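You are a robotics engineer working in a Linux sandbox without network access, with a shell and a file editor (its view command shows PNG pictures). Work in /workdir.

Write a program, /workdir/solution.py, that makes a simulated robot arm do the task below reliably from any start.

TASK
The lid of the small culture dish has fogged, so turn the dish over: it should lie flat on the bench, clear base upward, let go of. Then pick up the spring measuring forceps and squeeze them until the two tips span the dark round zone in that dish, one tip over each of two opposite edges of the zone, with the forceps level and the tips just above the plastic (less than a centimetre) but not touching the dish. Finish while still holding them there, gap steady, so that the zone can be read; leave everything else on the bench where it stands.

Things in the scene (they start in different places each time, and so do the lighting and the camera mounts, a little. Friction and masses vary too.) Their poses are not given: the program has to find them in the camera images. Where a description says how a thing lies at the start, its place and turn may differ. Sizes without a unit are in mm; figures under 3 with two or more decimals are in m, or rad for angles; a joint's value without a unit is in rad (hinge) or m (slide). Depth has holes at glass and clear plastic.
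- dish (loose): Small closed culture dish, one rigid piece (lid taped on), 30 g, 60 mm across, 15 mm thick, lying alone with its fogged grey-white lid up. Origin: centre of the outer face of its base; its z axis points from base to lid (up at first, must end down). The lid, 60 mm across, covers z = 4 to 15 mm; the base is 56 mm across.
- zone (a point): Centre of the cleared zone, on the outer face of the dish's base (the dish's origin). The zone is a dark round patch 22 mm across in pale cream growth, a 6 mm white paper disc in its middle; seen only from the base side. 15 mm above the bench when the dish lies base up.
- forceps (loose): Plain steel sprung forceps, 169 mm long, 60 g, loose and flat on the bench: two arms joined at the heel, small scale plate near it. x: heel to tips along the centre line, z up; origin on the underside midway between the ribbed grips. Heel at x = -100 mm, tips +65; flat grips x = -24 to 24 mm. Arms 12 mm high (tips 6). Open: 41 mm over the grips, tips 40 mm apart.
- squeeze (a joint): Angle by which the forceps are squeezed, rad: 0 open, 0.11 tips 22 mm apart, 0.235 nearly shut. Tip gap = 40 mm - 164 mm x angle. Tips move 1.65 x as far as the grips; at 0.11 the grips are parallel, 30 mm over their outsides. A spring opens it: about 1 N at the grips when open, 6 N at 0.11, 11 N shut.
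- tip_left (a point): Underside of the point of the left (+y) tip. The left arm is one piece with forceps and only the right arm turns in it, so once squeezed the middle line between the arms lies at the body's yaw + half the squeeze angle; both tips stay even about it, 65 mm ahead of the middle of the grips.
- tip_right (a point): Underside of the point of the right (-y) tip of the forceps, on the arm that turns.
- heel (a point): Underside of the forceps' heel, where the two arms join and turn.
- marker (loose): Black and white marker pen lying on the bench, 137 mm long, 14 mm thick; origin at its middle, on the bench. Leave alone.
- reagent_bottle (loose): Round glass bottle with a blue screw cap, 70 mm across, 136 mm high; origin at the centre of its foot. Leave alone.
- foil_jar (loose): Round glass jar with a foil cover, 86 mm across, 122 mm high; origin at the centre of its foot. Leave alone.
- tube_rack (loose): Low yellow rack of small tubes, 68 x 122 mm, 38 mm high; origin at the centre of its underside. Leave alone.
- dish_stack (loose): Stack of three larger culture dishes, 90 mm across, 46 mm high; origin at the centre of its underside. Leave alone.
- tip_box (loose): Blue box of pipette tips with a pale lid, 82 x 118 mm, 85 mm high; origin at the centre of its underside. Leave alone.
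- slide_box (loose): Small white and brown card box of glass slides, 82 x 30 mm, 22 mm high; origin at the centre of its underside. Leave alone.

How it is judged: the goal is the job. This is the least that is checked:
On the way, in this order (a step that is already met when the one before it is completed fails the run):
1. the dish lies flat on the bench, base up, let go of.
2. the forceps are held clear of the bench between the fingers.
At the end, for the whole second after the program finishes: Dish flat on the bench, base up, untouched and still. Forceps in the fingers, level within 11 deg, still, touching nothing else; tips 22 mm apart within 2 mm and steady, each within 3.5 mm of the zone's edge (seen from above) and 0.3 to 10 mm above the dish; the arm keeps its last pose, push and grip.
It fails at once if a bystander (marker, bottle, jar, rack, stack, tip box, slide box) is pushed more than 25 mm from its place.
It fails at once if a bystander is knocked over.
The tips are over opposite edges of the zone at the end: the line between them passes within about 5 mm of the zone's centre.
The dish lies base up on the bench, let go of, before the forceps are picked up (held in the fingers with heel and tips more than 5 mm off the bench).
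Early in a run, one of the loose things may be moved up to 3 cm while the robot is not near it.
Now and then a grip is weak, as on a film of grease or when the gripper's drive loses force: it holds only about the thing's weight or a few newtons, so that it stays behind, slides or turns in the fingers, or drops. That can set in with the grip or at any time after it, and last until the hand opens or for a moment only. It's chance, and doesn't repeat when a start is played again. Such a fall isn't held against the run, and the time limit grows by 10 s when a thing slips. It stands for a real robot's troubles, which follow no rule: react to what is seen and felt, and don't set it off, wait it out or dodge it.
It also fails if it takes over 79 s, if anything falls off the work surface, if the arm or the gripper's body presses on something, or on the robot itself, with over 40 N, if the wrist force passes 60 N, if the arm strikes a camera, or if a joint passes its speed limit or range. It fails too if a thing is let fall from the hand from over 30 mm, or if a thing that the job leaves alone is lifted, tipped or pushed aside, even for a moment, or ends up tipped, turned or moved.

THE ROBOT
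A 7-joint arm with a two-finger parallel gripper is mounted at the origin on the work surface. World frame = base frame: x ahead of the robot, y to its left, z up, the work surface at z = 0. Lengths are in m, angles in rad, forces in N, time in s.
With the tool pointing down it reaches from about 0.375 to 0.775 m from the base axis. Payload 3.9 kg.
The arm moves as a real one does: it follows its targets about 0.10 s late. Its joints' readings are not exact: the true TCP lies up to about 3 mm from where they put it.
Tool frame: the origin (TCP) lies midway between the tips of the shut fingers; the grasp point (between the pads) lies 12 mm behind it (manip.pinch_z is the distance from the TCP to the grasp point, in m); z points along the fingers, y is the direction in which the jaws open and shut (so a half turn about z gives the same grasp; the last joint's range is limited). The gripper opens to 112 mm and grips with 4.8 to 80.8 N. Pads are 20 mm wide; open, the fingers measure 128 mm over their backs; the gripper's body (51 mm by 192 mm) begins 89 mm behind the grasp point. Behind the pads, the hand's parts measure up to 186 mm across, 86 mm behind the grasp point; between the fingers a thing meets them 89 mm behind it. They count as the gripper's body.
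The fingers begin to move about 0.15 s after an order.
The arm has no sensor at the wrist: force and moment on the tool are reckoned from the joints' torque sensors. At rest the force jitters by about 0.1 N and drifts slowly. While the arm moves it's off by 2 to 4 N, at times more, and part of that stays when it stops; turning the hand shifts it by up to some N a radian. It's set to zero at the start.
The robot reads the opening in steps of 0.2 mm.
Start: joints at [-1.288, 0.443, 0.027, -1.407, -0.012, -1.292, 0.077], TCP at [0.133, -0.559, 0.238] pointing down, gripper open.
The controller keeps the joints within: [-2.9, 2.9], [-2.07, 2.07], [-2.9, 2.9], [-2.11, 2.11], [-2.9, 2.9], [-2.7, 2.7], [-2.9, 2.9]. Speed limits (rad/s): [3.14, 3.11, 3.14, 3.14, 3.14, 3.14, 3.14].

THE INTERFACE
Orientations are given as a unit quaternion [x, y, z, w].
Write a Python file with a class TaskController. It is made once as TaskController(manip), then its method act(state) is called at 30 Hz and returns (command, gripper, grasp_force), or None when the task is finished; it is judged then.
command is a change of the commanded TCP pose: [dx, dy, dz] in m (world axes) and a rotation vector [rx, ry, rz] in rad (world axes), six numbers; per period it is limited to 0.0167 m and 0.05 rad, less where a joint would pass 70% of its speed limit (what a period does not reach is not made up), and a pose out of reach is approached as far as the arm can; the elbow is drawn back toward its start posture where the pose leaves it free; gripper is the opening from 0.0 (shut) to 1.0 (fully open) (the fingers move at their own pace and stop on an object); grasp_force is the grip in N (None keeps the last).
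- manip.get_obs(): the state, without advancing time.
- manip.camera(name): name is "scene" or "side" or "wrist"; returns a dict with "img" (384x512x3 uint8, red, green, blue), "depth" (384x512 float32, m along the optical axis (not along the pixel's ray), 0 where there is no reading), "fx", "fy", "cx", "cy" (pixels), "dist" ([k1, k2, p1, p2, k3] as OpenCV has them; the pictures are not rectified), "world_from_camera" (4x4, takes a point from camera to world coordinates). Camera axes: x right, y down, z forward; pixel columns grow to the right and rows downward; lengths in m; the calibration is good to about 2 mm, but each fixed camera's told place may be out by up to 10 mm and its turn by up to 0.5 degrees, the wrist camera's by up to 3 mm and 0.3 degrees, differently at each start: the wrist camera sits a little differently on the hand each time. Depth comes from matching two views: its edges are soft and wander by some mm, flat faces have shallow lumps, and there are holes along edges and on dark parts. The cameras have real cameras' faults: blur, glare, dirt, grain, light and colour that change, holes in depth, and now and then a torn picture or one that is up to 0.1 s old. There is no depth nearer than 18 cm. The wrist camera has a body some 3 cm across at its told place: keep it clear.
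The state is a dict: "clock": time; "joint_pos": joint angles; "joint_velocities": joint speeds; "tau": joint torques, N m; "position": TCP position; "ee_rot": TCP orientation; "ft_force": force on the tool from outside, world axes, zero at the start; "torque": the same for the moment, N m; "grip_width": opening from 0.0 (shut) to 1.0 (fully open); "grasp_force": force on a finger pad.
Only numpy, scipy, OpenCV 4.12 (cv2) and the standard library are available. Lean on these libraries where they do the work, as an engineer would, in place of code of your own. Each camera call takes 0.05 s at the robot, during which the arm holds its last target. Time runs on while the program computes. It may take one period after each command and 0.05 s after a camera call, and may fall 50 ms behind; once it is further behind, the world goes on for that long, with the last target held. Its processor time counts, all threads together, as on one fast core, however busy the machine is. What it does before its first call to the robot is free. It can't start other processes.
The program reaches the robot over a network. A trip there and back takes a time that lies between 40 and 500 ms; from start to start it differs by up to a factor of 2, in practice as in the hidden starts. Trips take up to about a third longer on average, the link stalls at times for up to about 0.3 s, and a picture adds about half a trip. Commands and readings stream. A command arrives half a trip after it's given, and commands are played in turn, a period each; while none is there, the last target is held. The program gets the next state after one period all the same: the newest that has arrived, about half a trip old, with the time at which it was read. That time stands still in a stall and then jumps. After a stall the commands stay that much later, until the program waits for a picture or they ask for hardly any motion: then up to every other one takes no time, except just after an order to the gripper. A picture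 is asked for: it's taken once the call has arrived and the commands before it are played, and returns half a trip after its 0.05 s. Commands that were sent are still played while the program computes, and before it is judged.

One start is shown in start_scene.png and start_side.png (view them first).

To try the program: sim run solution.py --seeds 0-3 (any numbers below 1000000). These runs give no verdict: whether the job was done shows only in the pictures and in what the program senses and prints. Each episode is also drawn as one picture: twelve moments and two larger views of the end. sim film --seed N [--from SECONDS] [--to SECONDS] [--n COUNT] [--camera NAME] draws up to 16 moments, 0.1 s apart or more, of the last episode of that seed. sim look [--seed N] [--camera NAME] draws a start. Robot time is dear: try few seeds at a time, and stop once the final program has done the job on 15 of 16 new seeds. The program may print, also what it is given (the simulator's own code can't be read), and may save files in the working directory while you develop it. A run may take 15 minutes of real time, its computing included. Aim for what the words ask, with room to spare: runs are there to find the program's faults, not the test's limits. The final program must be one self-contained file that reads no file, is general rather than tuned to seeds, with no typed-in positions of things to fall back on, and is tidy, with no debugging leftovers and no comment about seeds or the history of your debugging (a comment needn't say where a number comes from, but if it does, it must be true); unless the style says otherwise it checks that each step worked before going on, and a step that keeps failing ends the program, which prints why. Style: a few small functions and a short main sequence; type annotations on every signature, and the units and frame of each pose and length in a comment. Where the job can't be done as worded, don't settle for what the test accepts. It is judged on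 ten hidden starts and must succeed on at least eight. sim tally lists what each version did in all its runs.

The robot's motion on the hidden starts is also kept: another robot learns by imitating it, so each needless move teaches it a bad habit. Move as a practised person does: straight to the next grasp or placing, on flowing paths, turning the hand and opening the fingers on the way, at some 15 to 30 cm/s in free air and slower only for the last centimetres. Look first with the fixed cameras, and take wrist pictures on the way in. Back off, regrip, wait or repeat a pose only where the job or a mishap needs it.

```bash
cd /workdir; ls -la; sim --help; nproc; python3 -V
```

View /workdir/start_scene.png

View /workdir/start_side.png

```text
total 452
drwxr-xr-x  3 agent agent   4096 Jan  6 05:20 .
drwxr-xr-x 23 root  root    4096 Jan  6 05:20 ..
drwxr-xr-x  2 agent agent   4096 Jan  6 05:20 pics
-rw-r--r--  1 agent agent 229177 Jan  1  1970 start_scene.png
-rw-r--r--  1 agent agent 218493 Jan  1  1970 start_side.png
usage: sim [-h] {run,look,film,tally} ...

positional arguments:
  {run,look,film,tally}

options:
  -h, --help            show this help message and exit
4
Python 3.13.15
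```

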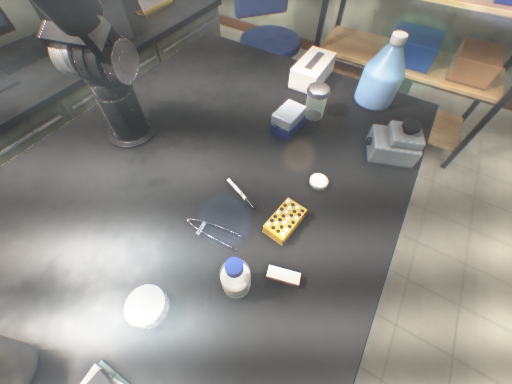

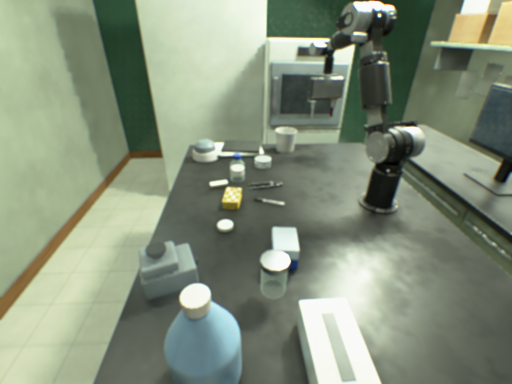

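```bash
cd /workdir; for c in run look film tally; do sim $c --help; done; ls pics; which sim; python3 -c "import scipy,cv2,numpy;print(scipy.__version__,numpy.__version__)"; pip list 2>/dev/null
```

```bash
cd /workdir; for s in 1 2 3 4 5 6; do sim look --seed $s --camera scene; done; sim look --seed 1 --camera wrist; ls pics
```

```text
usage: sim run [-h] [--seeds SEEDS] [--film] program

positional arguments:
  program

options:
  -h, --help     show this help message and exit
  --seeds SEEDS
  --film
usage: sim look [-h] [--seed SEED] [--camera CAMERA]

options:
  -h, --help       show this help message and exit
  --seed SEED
  --camera CAMERA
usage: sim film [-h] [--seed SEED] [--from START] [--to STOP] [--n N]
                [--camera CAMERA]

options:
  -h, --help       show this help message and exit
  --seed SEED
  --from START
  --to STOP
  --n N
  --camera CAMERA
usage: sim tally [-h] [program]

positional arguments:
  program

options:
  -h, --help  show this help message and exit
/bin/sim
1.16.1 2.3.5
```

```text
picture: /workdir/pics/look_1.png
picture: /workdir/pics/look_2.png
picture: /workdir/pics/look_3.png
picture: /workdir/pics/look_4.png
picture: /workdir/pics/look_5.png
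picture: /workdir/pics/look_6.png
picture: /workdir/pics/look_7.png
look_1.png
look_2.png
look_3.png
look_4.png
look_5.png
look_6.png
look_7.png
```

```bash
cd /workdir; python3 -c "
import cv2,numpy as np
im=[cv2.imread(f'pics/look_{i}.png') for i in range(1,8)]
print([i.shape for i in im])
cv2.imwrite('m.png',np.vstack([np.hstack(im[0:3]),np.hstack(im[3:6])]))"
```

View /workdir/m.png

View /workdir/pics/look_7.png

```text
[(384, 512, 3), (384, 512, 3), (384, 512, 3), (384, 512, 3), (384, 512, 3), (384, 512, 3), (384, 512, 3)]
```

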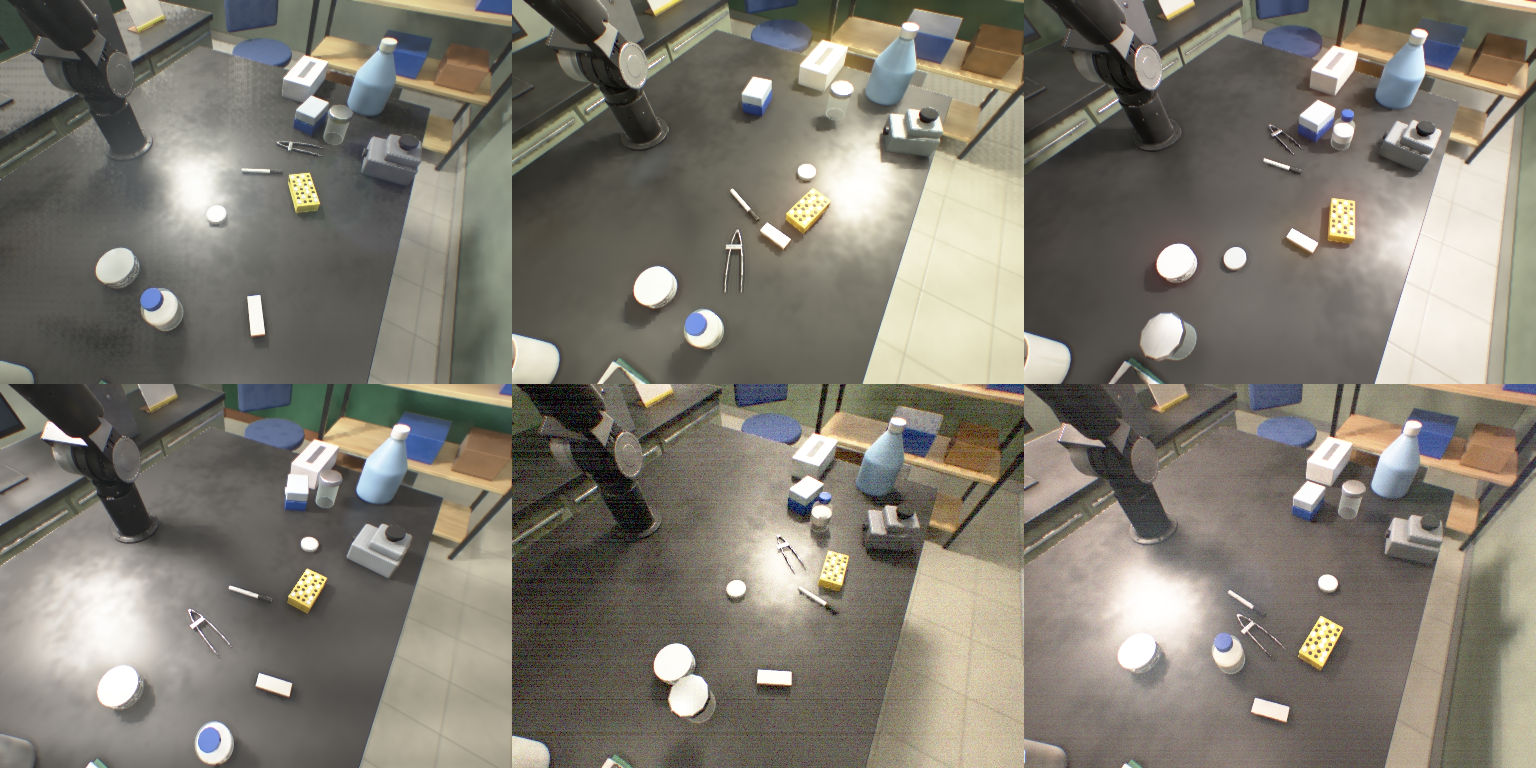

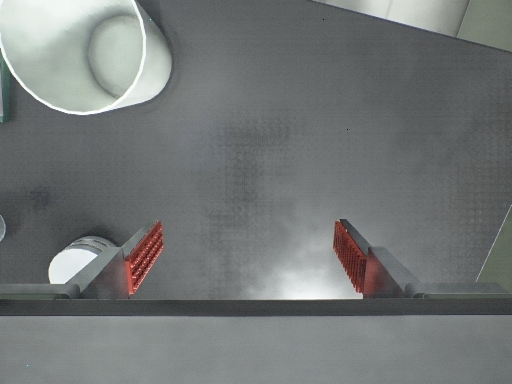

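```bash
cd /workdir; mkdir -p dev data; cat > dev/probe.py <<'E'
import numpy as np, pickle, time, os
from scipy.spatial.transform import Rotation as R
class TaskController:
    def __init__(s, manip):
        s.m=manip; s.log=[]; s.pics=[]; s.g=s.main(); s.st=None
        print([a for a in dir(manip) if not a.startswith('_')], manip.pinch_z, os.getcwd(), dict(os.environ).keys())
    def pic(s,n):
        c=s.m.camera(n); s.pics.append((n,c,s.m.get_obs()))
    def go(s,p,r,T,g=1.0):
        n=int(T*30); p0,r0=s.p.copy(),s.r; rv=(r*r0.inv()).as_rotvec()
        for i in range(1,n+1):
            u=i/n; u=u*u*(3-2*u)
            pn=p0+u*(np.array(p)-p0); rn=R.from_rotvec(u*rv)*r0
            c=np.r_[pn-s.p,(rn*s.r.inv()).as_rotvec()]; s.p,s.r=pn,rn
            yield c,g,None
        for i in range(12): yield np.zeros(6),g,None
    def main(s):
        print(s.st)
        s.p=np.array(s.st['position']); s.r=R.from_quat(s.st['ee_rot']); r0=s.r
        print(r0.as_matrix())
        for n in ('scene','side','wrist'): s.pic(n)
        for n,c,o in s.pics: print(n,{k:v for k,v in c.items() if k not in('img','depth')},o['clock'])
        z=lambda a:R.from_euler('z',a,degrees=True)
        yield from s.go([0.45,-0.25,0.25],z(45)*r0,2.5); s.pic('wrist')
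        r1=z(75)*r0
        yield from s.go([0.5,0.0,0.22],r1,1.5); s.pic('wrist'); s.pic('scene')
        yield from s.go([0.5,0.2,0.22],r1,1.5,0.3); s.pic('wrist')
        yield from s.go([0.55,0.0,0.28],R.from_euler('x',50,degrees=True)*r1,2,0.0); s.pic('wrist'); s.pic('scene'); s.pic('side')
        yield from s.go([0.55,0.0,0.28],R.from_euler('x',-50,degrees=True)*r1,3,0.6); s.pic('wrist'); s.pic('scene'); s.pic('side')
        yield from s.go([0.55,0.0,0.28],R.from_euler('y',-45,degrees=True)*z(60)*r1,3); s.pic('side')
        pickle.dump((s.log,s.pics),open(f'/workdir/data/probe_{int(time.time()*1000)%10**8}.pkl','wb'))
    def act(s,st):
        s.st=st
        c=next(s.g,None)
        s.log.append((st,c,s.p.copy(),s.r.as_quat()))
        return c
E
sim run dev/probe.py --seeds 0; ls data pics
```

```text
seed 0: ran (19.3 s)
  peaks (forces smoothed over 0.04 s; joint_speed as a share of its limit): {'wrist_N': 1.98, 'joint_speed': 0.55}
  printed:
    ['MotionError', 'camera', 'get_obs', 'pinch_z'] 0.0115 /workdir dict_keys(['NODE_EXTRA_CA_CERTS', 'MALLOC_ARENA_MAX', 'CONTAINER_NAME', 'PWD', 'MUJOCO_GL', '_', 'TZ', 'OPENBLAS_NUM_THREADS', 'HOME', 'GIT_SSL_CAINFO', 'LANG', 'CLOUDSDK_CORE_CUSTOM_CA_CERTS_FILE', 'SSL_CERT_DIR', 'NIX_SSL_CERT_FILE', 'OPENCV_FOR_THREADS_NUM', 'PYTHONPATH', 'TERM', 'CURL_CA_BUNDLE', 'SHLVL', 'PYTHONDONTWRITEBYTECODE', 'SSL_CERT_FILE', 'PIP_CERT', 'REQUESTS_CA_BUNDLE', 'OMP_NUM_THREADS', 'AWS_CA_BUNDLE', 'PATH', 'HTTPLIB2_CA_CERTS', 'RUST_BACKTRACE', 'GRPC_DEFAULT_SSL_ROOTS_FILE_PATH', 'OLDPWD'])
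    {'clock': 0.0, 'joint_pos': array([-1.28812396,  0.4435128 ,  0.02752921, -1.40801851, -0.01210084,
           -1.29166184,  0.07704506]), 'joint_velocities': array([-1.11022231e-03, -4.19933481e-04, -9.17901390e-04, -6.33492307e-05,
            7.13017799e-04,  1.67966989e-03, -4.31696939e-05]), 'tau': array([-1.51345252e-02, -3.28315924e+01, -1.47816192e+00,  1.30099262e+01,
           -7.18253838e-01, -6.49188933e-04,  1.49071266e-02]), 'position': array([ 0.13318953, -0.55897077,  0.23783826]), 'ee_rot': array([ 7.84767217e-01, -6.19790201e-01, -5.43630908e-04, -4.76138925e-04]), 'ft_force': array([0., 0., 0.]), 'torque': array([-0.00175252, -0.0011336 , -0.00263607]), 'grasp_force': 0.0, 'grip_width': 1.00035682426405}
    [[ 2.31719623e-01 -9.72782580e-01 -2.63034950e-04]
     [-9.72781544e-01 -2.31719761e-01  1.42119066e-03]
     [-1.44345991e-03 -7.34422189e-05 -9.99998956e-01]]
    scene {'fx': 263.04, 'fy': 263.04, 'cx': 255.5, 'cy': 191.5, 'dist': array([-0.0076,  0.0103,  0.    ,  0.    ,  0.    ]), 'world_from_camera': array([[ 8.70505278e-01,  4.05316146e-01, -2.79176259e-01,
             7.49917890e-01],
           [ 4.92158991e-01, -7.17246511e-01,  4.93291973e-01,
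            -3.98458692e-01],
           [-2.98996226e-04, -5.66812372e-01, -8.23846858e-01,
             7.02112430e-01],
           [ 0.00000000e+00,  0.00000000e+00,  0.00000000e+00,
             1.00000000e+00]])} 0.1083
    side {'fx': 267.8857142857143, 'fy': 267.8857142857143, 'cx': 258.7, 'cy': 198.81428571428572, 'dist': array([-0.0303,  0.    ,  0.    ,  0.    ,  0.    ]), 'world_from_camera': array([[-0.99692467,  0.01997734, -0.07577669,  0.62525036],
           [ 0.07556461,  0.50127839, -0.86198026,  0.97794836],
           [ 0.02076514, -0.86505542, -0.50124638,  0.60381838],
           [ 0.        ,  0.        ,  0.        ,  1.        ]])} 0.2417
    wrist {'fx': 313.112, 'fy': 312.664, 'cx': 255.58800000000002, 'cy': 188.196, 'dist': array([-5.494e-02,  6.203e-02,  2.200e-04, -4.000e-05, -2.105e-02]), 'world_from_camera': array([[-9.72728417e-01, -2.23673331e-01, -6.13976245e-02,
             1.49304191e-01],
           [-2.31946808e-01,  9.38400754e-01,  2.56134150e-01,
            -6.39245551e-01],
           [ 3.25198565e-04,  2.63389949e-01, -9.64689395e-01,
             4.27553971e-01],
           [ 0.00000000e+00,  0.00000000e+00,  0.00000000e+00,
             1.00000000e+00]])} 0.4333
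seed 0 drawn, picture: /workdir/pics/film_1_0.png
1 run
data:
probe_12968753.pkl

pics:
film_1_0.png
look_1.png
look_2.png
look_3.png
look_4.png
look_5.png
look_6.png
look_7.png
```

```bash
cd /workdir; cat > dev/show.py <<'E'
import pickle,sys,cv2,numpy as np
def sheet(ims,n=3):
    while len(ims)%n: ims.append(np.zeros_like(ims[0]))
    return np.vstack([np.hstack(ims[i:i+n]) for i in range(0,len(ims),n)])
def hmap(c):
    v,u=np.mgrid[:384,:512]; K=np.array([[c['fx'],0,c['cx']],[0,c['fy'],c['cy']],[0,0,1]])
    xy=cv2.undistortPoints(np.c_[u.ravel(),v.ravel()].astype(np.float32)[:,None],K,c['dist']).reshape(384,512,2)
    P=np.dstack([xy,np.ones((384,512))])*c['depth'][...,None]; T=c['world_from_camera']
    W=P@T[:3,:3].T+T[:3,3]
    im=cv2.applyColorMap(np.clip((W[...,2]+.015)/.05*255,0,255).astype(np.uint8),cv2.COLORMAP_JET); im[c['depth']==0]=0
    return im
E
python3 -c "
import sys;sys.path.insert(0,'dev')
from show import *
import glob
log,pics=pickle.load(open(glob.glob('data/probe*')[0],'rb'))
ims=[]
for i in (0,3,4,6,7,10): ims+=[pics[i][1]['img'][...,::-1],hmap(pics[i][1])]
cv2.imwrite('m.png',sheet(ims,4))
from scipy.spatial.transform import Rotation as R
np.set_printoptions(precision=4,suppress=True)
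for n,c,o in pics:
  if n=='wrist':
    T=np.eye(4);T[:3,:3]=R.from_quat(o['ee_rot']).as_matrix();T[:3,3]=o['position']
    print((np.linalg.inv(T)@c['world_from_camera'])[:3].ravel(),o['clock'],o['grip_width'],o['joint_pos'],o['ft_force'])
"
```

View /workdir/m.png

View /workdir/pics/film_1_0.png

```text
[ 0.0002 -0.9651 -0.262   0.0816  1.      0.0001  0.0004  0.0029 -0.0004
 -0.262   0.9651 -0.1898] 0.4333 1.00035682426405 [-1.2881  0.4435  0.0275 -1.408  -0.0121 -1.2916  0.077 ] [-0.0538 -0.118   0.0461]
[ 0.0003 -0.9651 -0.2619  0.0816  1.      0.      0.001   0.003  -0.0009
 -0.2619  0.9651 -0.1899] 3.5 1.00035682426405 [-0.5751  0.2855  0.1854 -1.5997 -0.0562 -1.2614  0.1715] [-4.135   0.3193  0.1088]
[ 0.0006 -0.9651 -0.262   0.0815  1.      0.0003  0.0014  0.003  -0.0013
 -0.262   0.9651 -0.1899] 5.5583 1.00035682426405 [-0.0951  0.2727  0.2176 -1.7004 -0.0651 -1.1758  0.1674] [-4.7837 -1.4885 -0.7404]
[ 0.0003 -0.9652 -0.2616  0.0816  1.      0.      0.0009  0.003  -0.0009
 -0.2616  0.9652 -0.19  ] 7.7417 0.29973238180196254 [ 0.3217  0.3554  0.1765 -1.5827 -0.0669 -1.209   0.5396] [-3.2576 -0.3986 -1.0881]
[ 0.0004 -0.9653 -0.261   0.0816  1.      0.0006 -0.0005  0.0026  0.0007
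 -0.261   0.9653 -0.1897] 10.3417 0.0037466547725245316 [-0.5568  0.5541  0.2291 -1.3634  0.6909 -1.5917 -0.4305] [-4.5045 -2.2388  0.9984]
[ 0.0002 -0.9649 -0.2627  0.0814  1.     -0.0004  0.0019  0.0032 -0.0019
 -0.2627  0.9649 -0.1897] 14.15 0.5994647636039251 [ 0.555   0.6034 -0.0899 -1.4692 -0.704  -1.5618  0.6894] [-5.0972 -1.5397 -1.6188]
```

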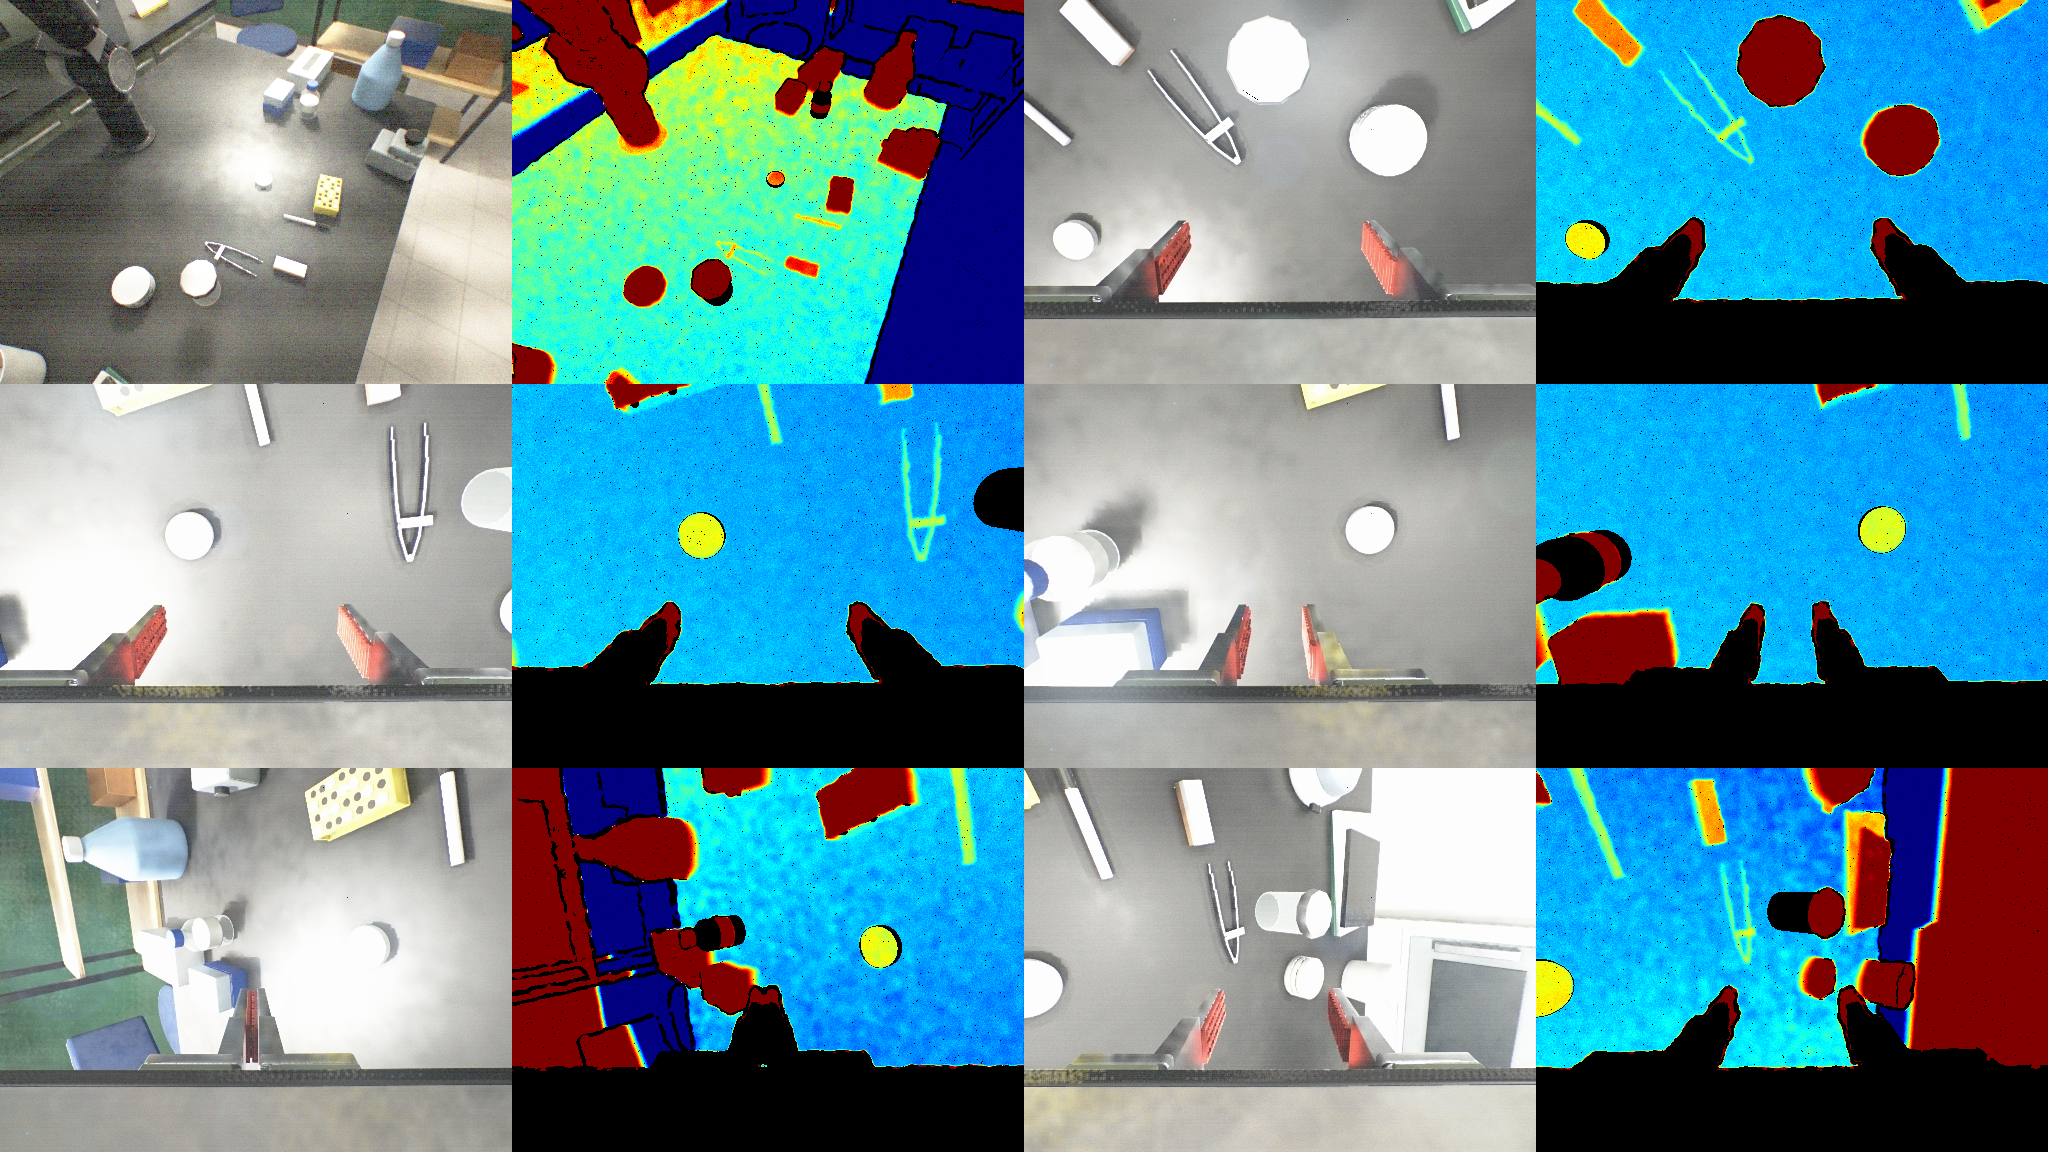

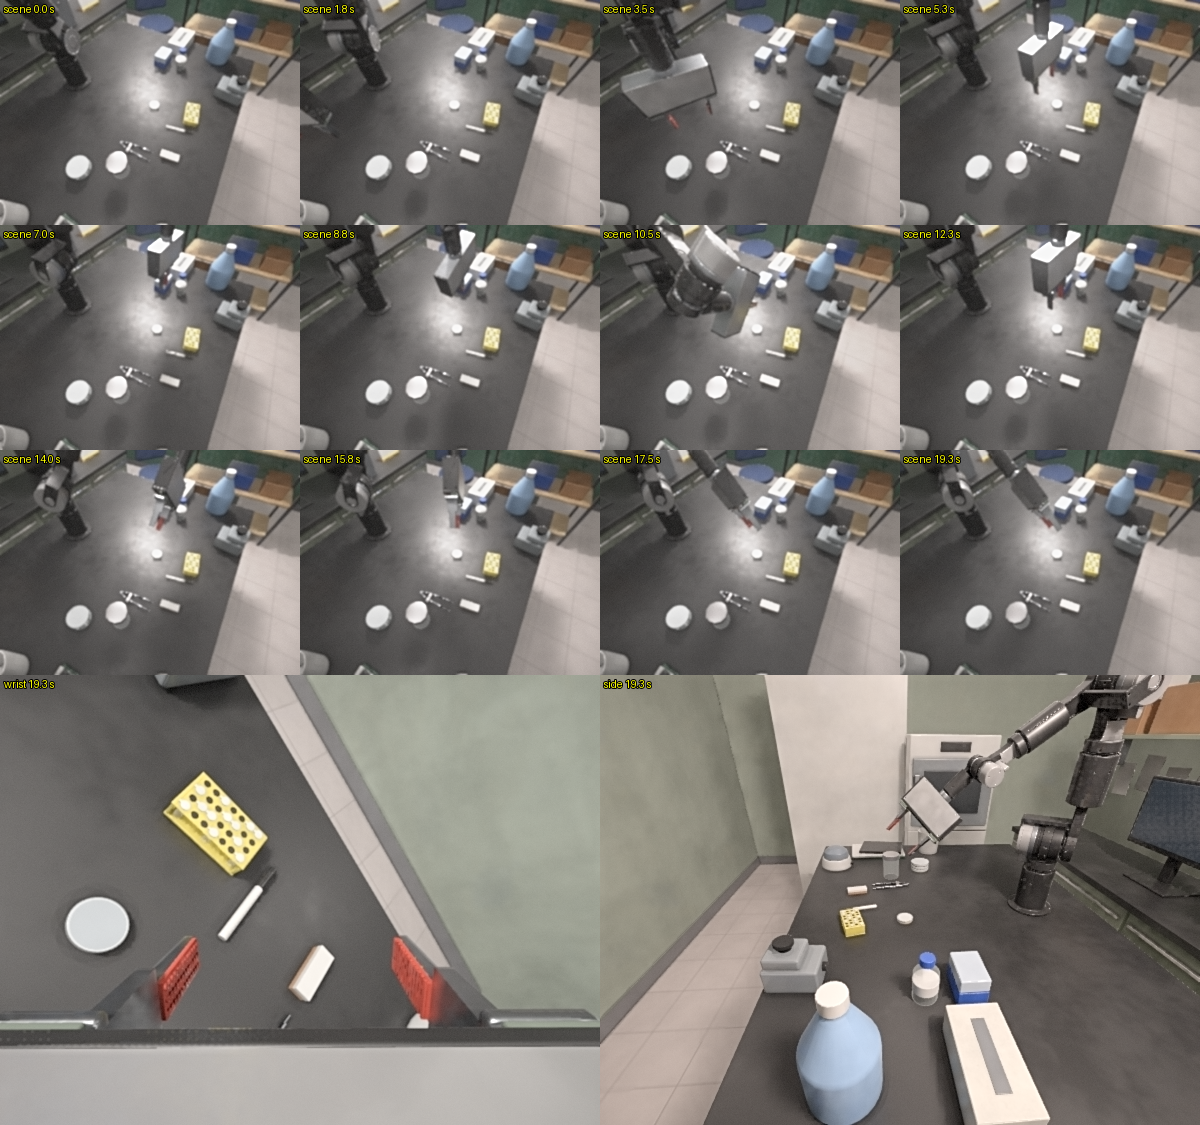

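```bash
cd /workdir; cat > dev/fitk.py <<'E'
import pickle,glob,numpy as np
from scipy.spatial.transform import Rotation as R
from scipy.optimize import least_squares
np.set_printoptions(precision=4,suppress=True,linewidth=160)
log,pics=pickle.load(open(glob.glob('data/probe*')[0],'rb'))
Q=np.array([l[0]['joint_pos'] for l in log]);P=np.array([l[0]['position'] for l in log]);Rm=R.from_quat([l[0]['ee_rot'] for l in log])
import itertools
best=[]
for sg in itertools.product([1,-1],repeat=7):
    r=R.identity(len(Q))
    for i in range(7): r=r*R.from_euler('zyzyzyz'[i],sg[i]*Q[:,i])
    d=r.inv()*Rm; best.append(((d*d.mean().inv()).magnitude().std()+(d*d.mean().inv()).magnitude().mean(),sg,d.mean().as_rotvec()))
best.sort(key=lambda b:b[0]);print(best[:3])
sg=best[0][1]
r=R.identity(len(Q));A=[r.as_matrix()]
for i in range(7): r=r*R.from_euler('zyzyzyz'[i],sg[i]*Q[:,i]);A.append(r.as_matrix())
cols=[(0,2),(1,0),(2,1),(3,2),(3,0),(3,1),(4,0),(5,2),(5,1),(6,0),(7,2)]
for cols in (cols,[(0,2),(3,2),(5,2),(7,2)]):
  M=np.stack([A[i][:,:,j].ravel() for i,j in cols],1);x=np.linalg.lstsq(M,P.ravel())[0];print(cols,x,np.abs(M@x-P.ravel()).max())
for k in range(0,len(log),6):
    s,c,p,q=log[k];print(k,round(s['clock'],2),(s['position']-p)*1000,round(np.degrees((R.from_quat(s['ee_rot'])*R.from_quat(q).inv()).magnitude()),2),s['ft_force'],round(s['grip_width'],3),round(s['grasp_force'],1))
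E
python3 dev/fitk.py
```

```text
[(np.float64(6.07164047433269e-16), (1, 1, 1, -1, 1, -1, 1), array([ 0.    , -0.    ,  3.1416])), (np.float64(0.5702057185177594), (1, 1, 1, 1, -1, -1, -1), array([-3.0982, -0.0873,  0.1005])), (np.float64(0.6644690359556836), (1, 1, 1, 1, -1, 1, 1), array([-0.8434,  0.1062,  2.9364]))]
[(0, 2), (1, 0), (2, 1), (3, 2), (3, 0), (3, 1), (4, 0), (5, 2), (5, 1), (6, 0), (7, 2)] [ 0.2766 -0.      0.0764  0.4656  0.     -0.0687 -0.      0.3869 -0.0463 -0.      0.3514] 1.8429810628994847e-15
[(0, 2), (3, 2), (5, 2), (7, 2)] [0.1734 0.5798 0.3506 0.3692] 0.09368080252992145
0 0.0 [-0.1675 -0.1633 -0.0064] 0.02 [0. 0. 0.] 1.0 0.0
6 0.63 [-7.8125 -7.603  -0.3126] 1.11 [-0.0239 -0.1596 -0.0392] 1.0 0.0
12 0.82 [-21.3241 -18.5274  -2.0625] 3.03 [-1.2613 -0.322  -0.0434] 1.0 0.0
18 1.03 [-29.4302 -28.2176  -1.1806] 4.25 [-1.797 -0.477  0.05 ] 1.0 0.0
24 1.24 [-34.3339 -33.7846  -0.6196] 4.91 [-2.7159 -0.534  -0.2669] 1.0 0.0
30 1.43 [-40.1463 -39.5682  -0.7026] 5.59 [-2.4004 -0.8221 -0.2042] 1.0 0.0
36 1.64 [-41.3741 -40.6357  -0.6273] 5.76 [-1.0877 -0.6754 -0.0073] 1.0 0.0
42 1.84 [-41.7632 -40.9138  -0.4899] 5.8 [-3.6848 -0.6197 -0.9131] 1.0 0.0
48 2.04 [-39.9887 -39.0621  -0.3401] 5.52 [-2.6784 -0.1856 -1.194 ] 1.0 0.0
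54 2.24 [-35.3092 -35.5288  -0.2137] 4.95 [-2.9799 -0.7803 -0.0734] 1.0 0.0
60 2.44 [-30.5175 -28.192   -0.7538] 4.03 [-3.4067 -0.2432 -1.4606] 1.0 0.0
66 2.64 [-22.1636 -19.9642   2.5483] 2.9 [-2.8927 -0.8488  0.0325] 1.0 0.0
72 2.84 [-11.1935 -10.5688   1.2632] 1.5 [-4.2082 -1.4269 -0.8479] 1.0 0.0
78 3.04 [0.0865 0.3468 0.5089] 0.17 [-2.7641  0.4514 -0.3598] 1.0 0.0
84 3.24 [ 0.2984 -0.5835  0.7135] 0.24 [-2.9212 -0.5161  0.0412] 1.0 0.0
90 3.61 [-1.1913 -6.2242  1.3012] 0.67 [-4.243  -0.0928 -0.5437] 1.0 0.0
96 3.8 [ -4.5609 -27.5572   4.3318] 3.19 [-3.4963 -2.9897  0.7489] 1.0 0.0
102 4.01 [ -9.1727 -42.4506   2.9682] 5.09 [-3.6817 -1.7807 -0.822 ] 1.0 0.0
108 4.21 [-10.7091 -49.945    5.26  ] 6.04 [-2.7942 -1.8245 -0.8539] 1.0 0.0
114 4.4 [-10.9462 -51.4284   5.6346] 6.29 [-4.5205 -2.3997 -1.0017] 1.0 0.0
120 4.6 [ -9.6514 -44.2974   5.2152] 5.52 [-4.4275 -2.1313 -0.3307] 1.0 0.0
126 4.81 [ -6.3907 -28.6938   6.9842] 3.63 [-4.5854 -2.4978  0.1059] 1.0 0.0
132 5.0 [-4.371  -9.5181  2.8837] 1.22 [-5.0812 -2.5619 -0.7741] 1.0 0.0
138 5.2 [-0.97    2.6118  0.3119] 0.23 [-6.0839 -3.004   0.2581] 1.0 0.0
144 5.41 [-0.1495 -1.8746  0.6815] 0.24 [-4.7619 -1.1819 -0.4042] 1.0 0.0
150 5.88 [ -0.0106 -12.8498   0.8298] 0.1 [-4.211  -2.3458 -0.7136] 1.0 0.0
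156 6.08 [  0.0056 -26.9494   0.5696] 0.08 [-4.8361 -2.3928 -1.9648] 0.834 0.0
162 6.28 [  0.3846 -35.8454   0.6567] 0.14 [-4.6906 -3.0941 -0.7829] 0.613 0.0
168 6.47 [  1.0865 -43.3382   0.6578] 0.4 [-5.4295 -3.1461 -0.4461] 0.407 0.0
174 6.68 [  1.563  -37.4252   0.5665] 0.66 [-4.3999 -2.545  -0.8674] 0.302 0.0
180 6.88 [  1.4824 -29.1665   0.5167] 0.62 [-3.3135 -2.5203  0.1886] 0.3 0.0
186 7.08 [  0.751  -15.5521   0.4628] 0.34 [-4.5773 -2.2307 -0.3522] 0.3 0.0
192 7.28 [-0.3605  1.2137  0.3509] 0.33 [-3.9074 -2.2971 -0.6643] 0.3 0.0
198 7.47 [ 0.4434 -0.1608  0.7532] 0.21 [-3.6366 -2.3188 -1.2675] 0.3 0.0
204 7.84 [-0.4172  1.954  -0.0965] 0.7 [-3.1529 -0.7045 -0.7565] 0.3 0.0
210 8.03 [-5.0682 13.9496 -4.2559] 3.13 [-3.582  -0.3759 -0.073 ] 0.247 0.0
216 8.23 [-5.5914 24.2461 -7.8158] 5.09 [-5.6956 -1.1708 -0.0788] 0.036 0.0
222 8.44 [-6.6104 28.8989 -8.8276] 6.22 [-5.274  -0.3445 -0.5141] 0.004 0.0
228 8.62 [ -7.9909  34.0965 -12.1115] 7.68 [-5.7846 -1.2668 -1.6148] 0.004 0.0
234 8.84 [-8.0247 33.3665 -7.5523] 7.48 [-5.0534 -0.2826  0.302 ] 0.004 0.0
240 9.04 [-7.317  29.7301 -7.1683] 7.22 [-5.0362 -0.3572 -0.239 ] 0.004 0.0
246 9.24 [-6.1779 23.6006 -6.611 ] 6.36 [-4.8198 -0.43    0.5873] 0.004 0.0
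252 9.43 [-4.6781 18.0812 -5.403 ] 5.03 [-6.0491 -0.641   0.4773] 0.004 0.0
258 9.64 [-2.7588  9.8455 -4.1536] 3.14 [-4.7659 -2.1385  0.3621] 0.004 0.0
264 9.84 [-0.3983  2.0661 -0.1681] 0.66 [-4.2136 -1.0042  1.4939] 0.004 0.0
270 10.04 [ 0.3611 -0.3058  0.6139] 0.13 [-5.8091 -1.5532  0.8936] 0.004 0.0
276 10.72 [ 0.1355 -0.3052 -0.1566] 0.68 [-4.2884 -1.7189  2.1293] 0.004 0.0
282 10.92 [ 0.0296 -1.5097 -0.5263] 2.78 [-4.1966 -0.6169  0.6483] 0.066 0.0
288 11.11 [ 0.0945 -3.2407  0.3188] 4.86 [-5.35   -2.9187 -0.5007] 0.272 0.0
294 11.32 [0.2761 0.5472 1.0536] 6.58 [-4.6713 -3.4122 -0.3195] 0.504 0.0
300 11.52 [0.2096 0.5455 1.0303] 7.94 [-4.433  -2.8597 -0.1221] 0.598 0.0
306 11.72 [0.2223 0.5049 1.2077] 8.94 [-3.158  -3.014  -0.1729] 0.599 0.0
312 11.92 [0.2262 0.5133 1.4019] 9.6 [-3.2947 -2.1834 -0.2417] 0.599 0.0
318 12.12 [0.2417 0.6138 1.6457] 9.92 [-4.0413 -2.7528 -0.4442] 0.599 0.0
324 12.32 [0.2629 0.9018 2.3453] 9.92 [-4.4477 -1.9952 -1.1557] 0.599 0.0
330 12.52 [2.5451 1.847  6.9162] 9.79 [-4.7056 -2.2923 -1.9789] 0.599 0.0
336 12.71 [2.4394 2.3651 6.5449] 9.56 [-4.1624 -2.6525 -0.7158] 0.599 0.0
342 12.92 [2.4388 2.7541 5.8603] 8.2 [-5.0309 -4.1942 -0.8321] 0.599 0.0
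348 13.12 [2.3789 3.0225 5.0975] 6.83 [-5.0858 -2.6521 -0.4821] 0.599 0.0
354 13.31 [2.0692 2.8018 4.4595] 5.22 [-5.3908 -3.6355 -0.7927] 0.599 0.0
360 13.51 [0.7213 0.7885 1.7352] 2.51 [-4.7511 -1.6624 -0.1925] 0.599 0.0
366 13.72 [-0.3811 -0.1914 -0.0758] 0.25 [-3.5561 -2.6992 -1.3177] 0.599 0.0
372 13.91 [-1.0861 -1.9739  1.0165] 0.33 [-4.6282 -1.3436 -0.9934] 0.599 0.0
378 14.53 [-0.137  -0.5761  0.8432] 0.39 [-5.285  -3.1239 -0.8842] 0.599 0.0
384 14.73 [1.9937 0.4872 0.168 ] 1.89 [-5.3662 -2.9258 -0.9378] 0.669 0.0
390 14.93 [ 0.0301  0.9014 -3.3681] 3.7 [-3.764  -3.1301 -1.7635] 0.877 0.0
396 15.13 [-0.1877  0.3956 -0.9796] 4.74 [-5.6906 -2.9863 -1.8172] 0.998 0.0
402 15.33 [-0.1643  0.4537 -0.84  ] 5.73 [-4.1808 -2.7134 -2.2802] 1.0 0.0
408 15.53 [-0.142   0.4278 -0.6836] 6.46 [-3.9501 -3.8426 -2.9006] 1.0 0.0
414 15.73 [-0.1036  0.4395 -0.495 ] 6.93 [-2.4774 -3.3918 -2.125 ] 1.0 0.0
420 15.93 [-0.0431  0.4202 -0.2843] 7.45 [-3.3785 -1.7681 -3.2077] 1.0 0.0
426 16.12 [-0.0514  1.4123 -0.1126] 7.3 [-4.256  -3.732  -2.4721] 1.0 0.0
432 16.32 [0.037  1.9459 0.1364] 7.23 [-4.619  -4.3488 -1.6392] 1.0 0.0
438 16.52 [0.666  0.1889 1.5422] 6.68 [-3.5385 -2.9726 -4.0042] 1.0 0.0
444 16.73 [0.467  0.431  3.3035] 6.53 [-3.5715 -4.6774 -1.748 ] 1.0 0.0
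450 16.93 [-0.5167 -1.4682  2.2917] 5.7 [-2.4888 -5.7313 -2.5232] 1.0 0.0
456 17.12 [-0.1928  1.8664  1.0659] 3.9 [-3.3066 -4.908  -1.2953] 1.0 0.0
462 17.33 [-0.5665 -0.2727  0.9202] 2.02 [-2.9337 -5.5448 -2.9398] 1.0 0.0
468 17.52 [-0.4574 -0.243   1.1459] 0.27 [-3.7933 -6.6387 -3.7593] 1.0 0.0
474 17.73 [-0.3348 -0.3259  0.9334] 0.16 [-4.3    -5.454  -4.0772] 1.0 0.0
```

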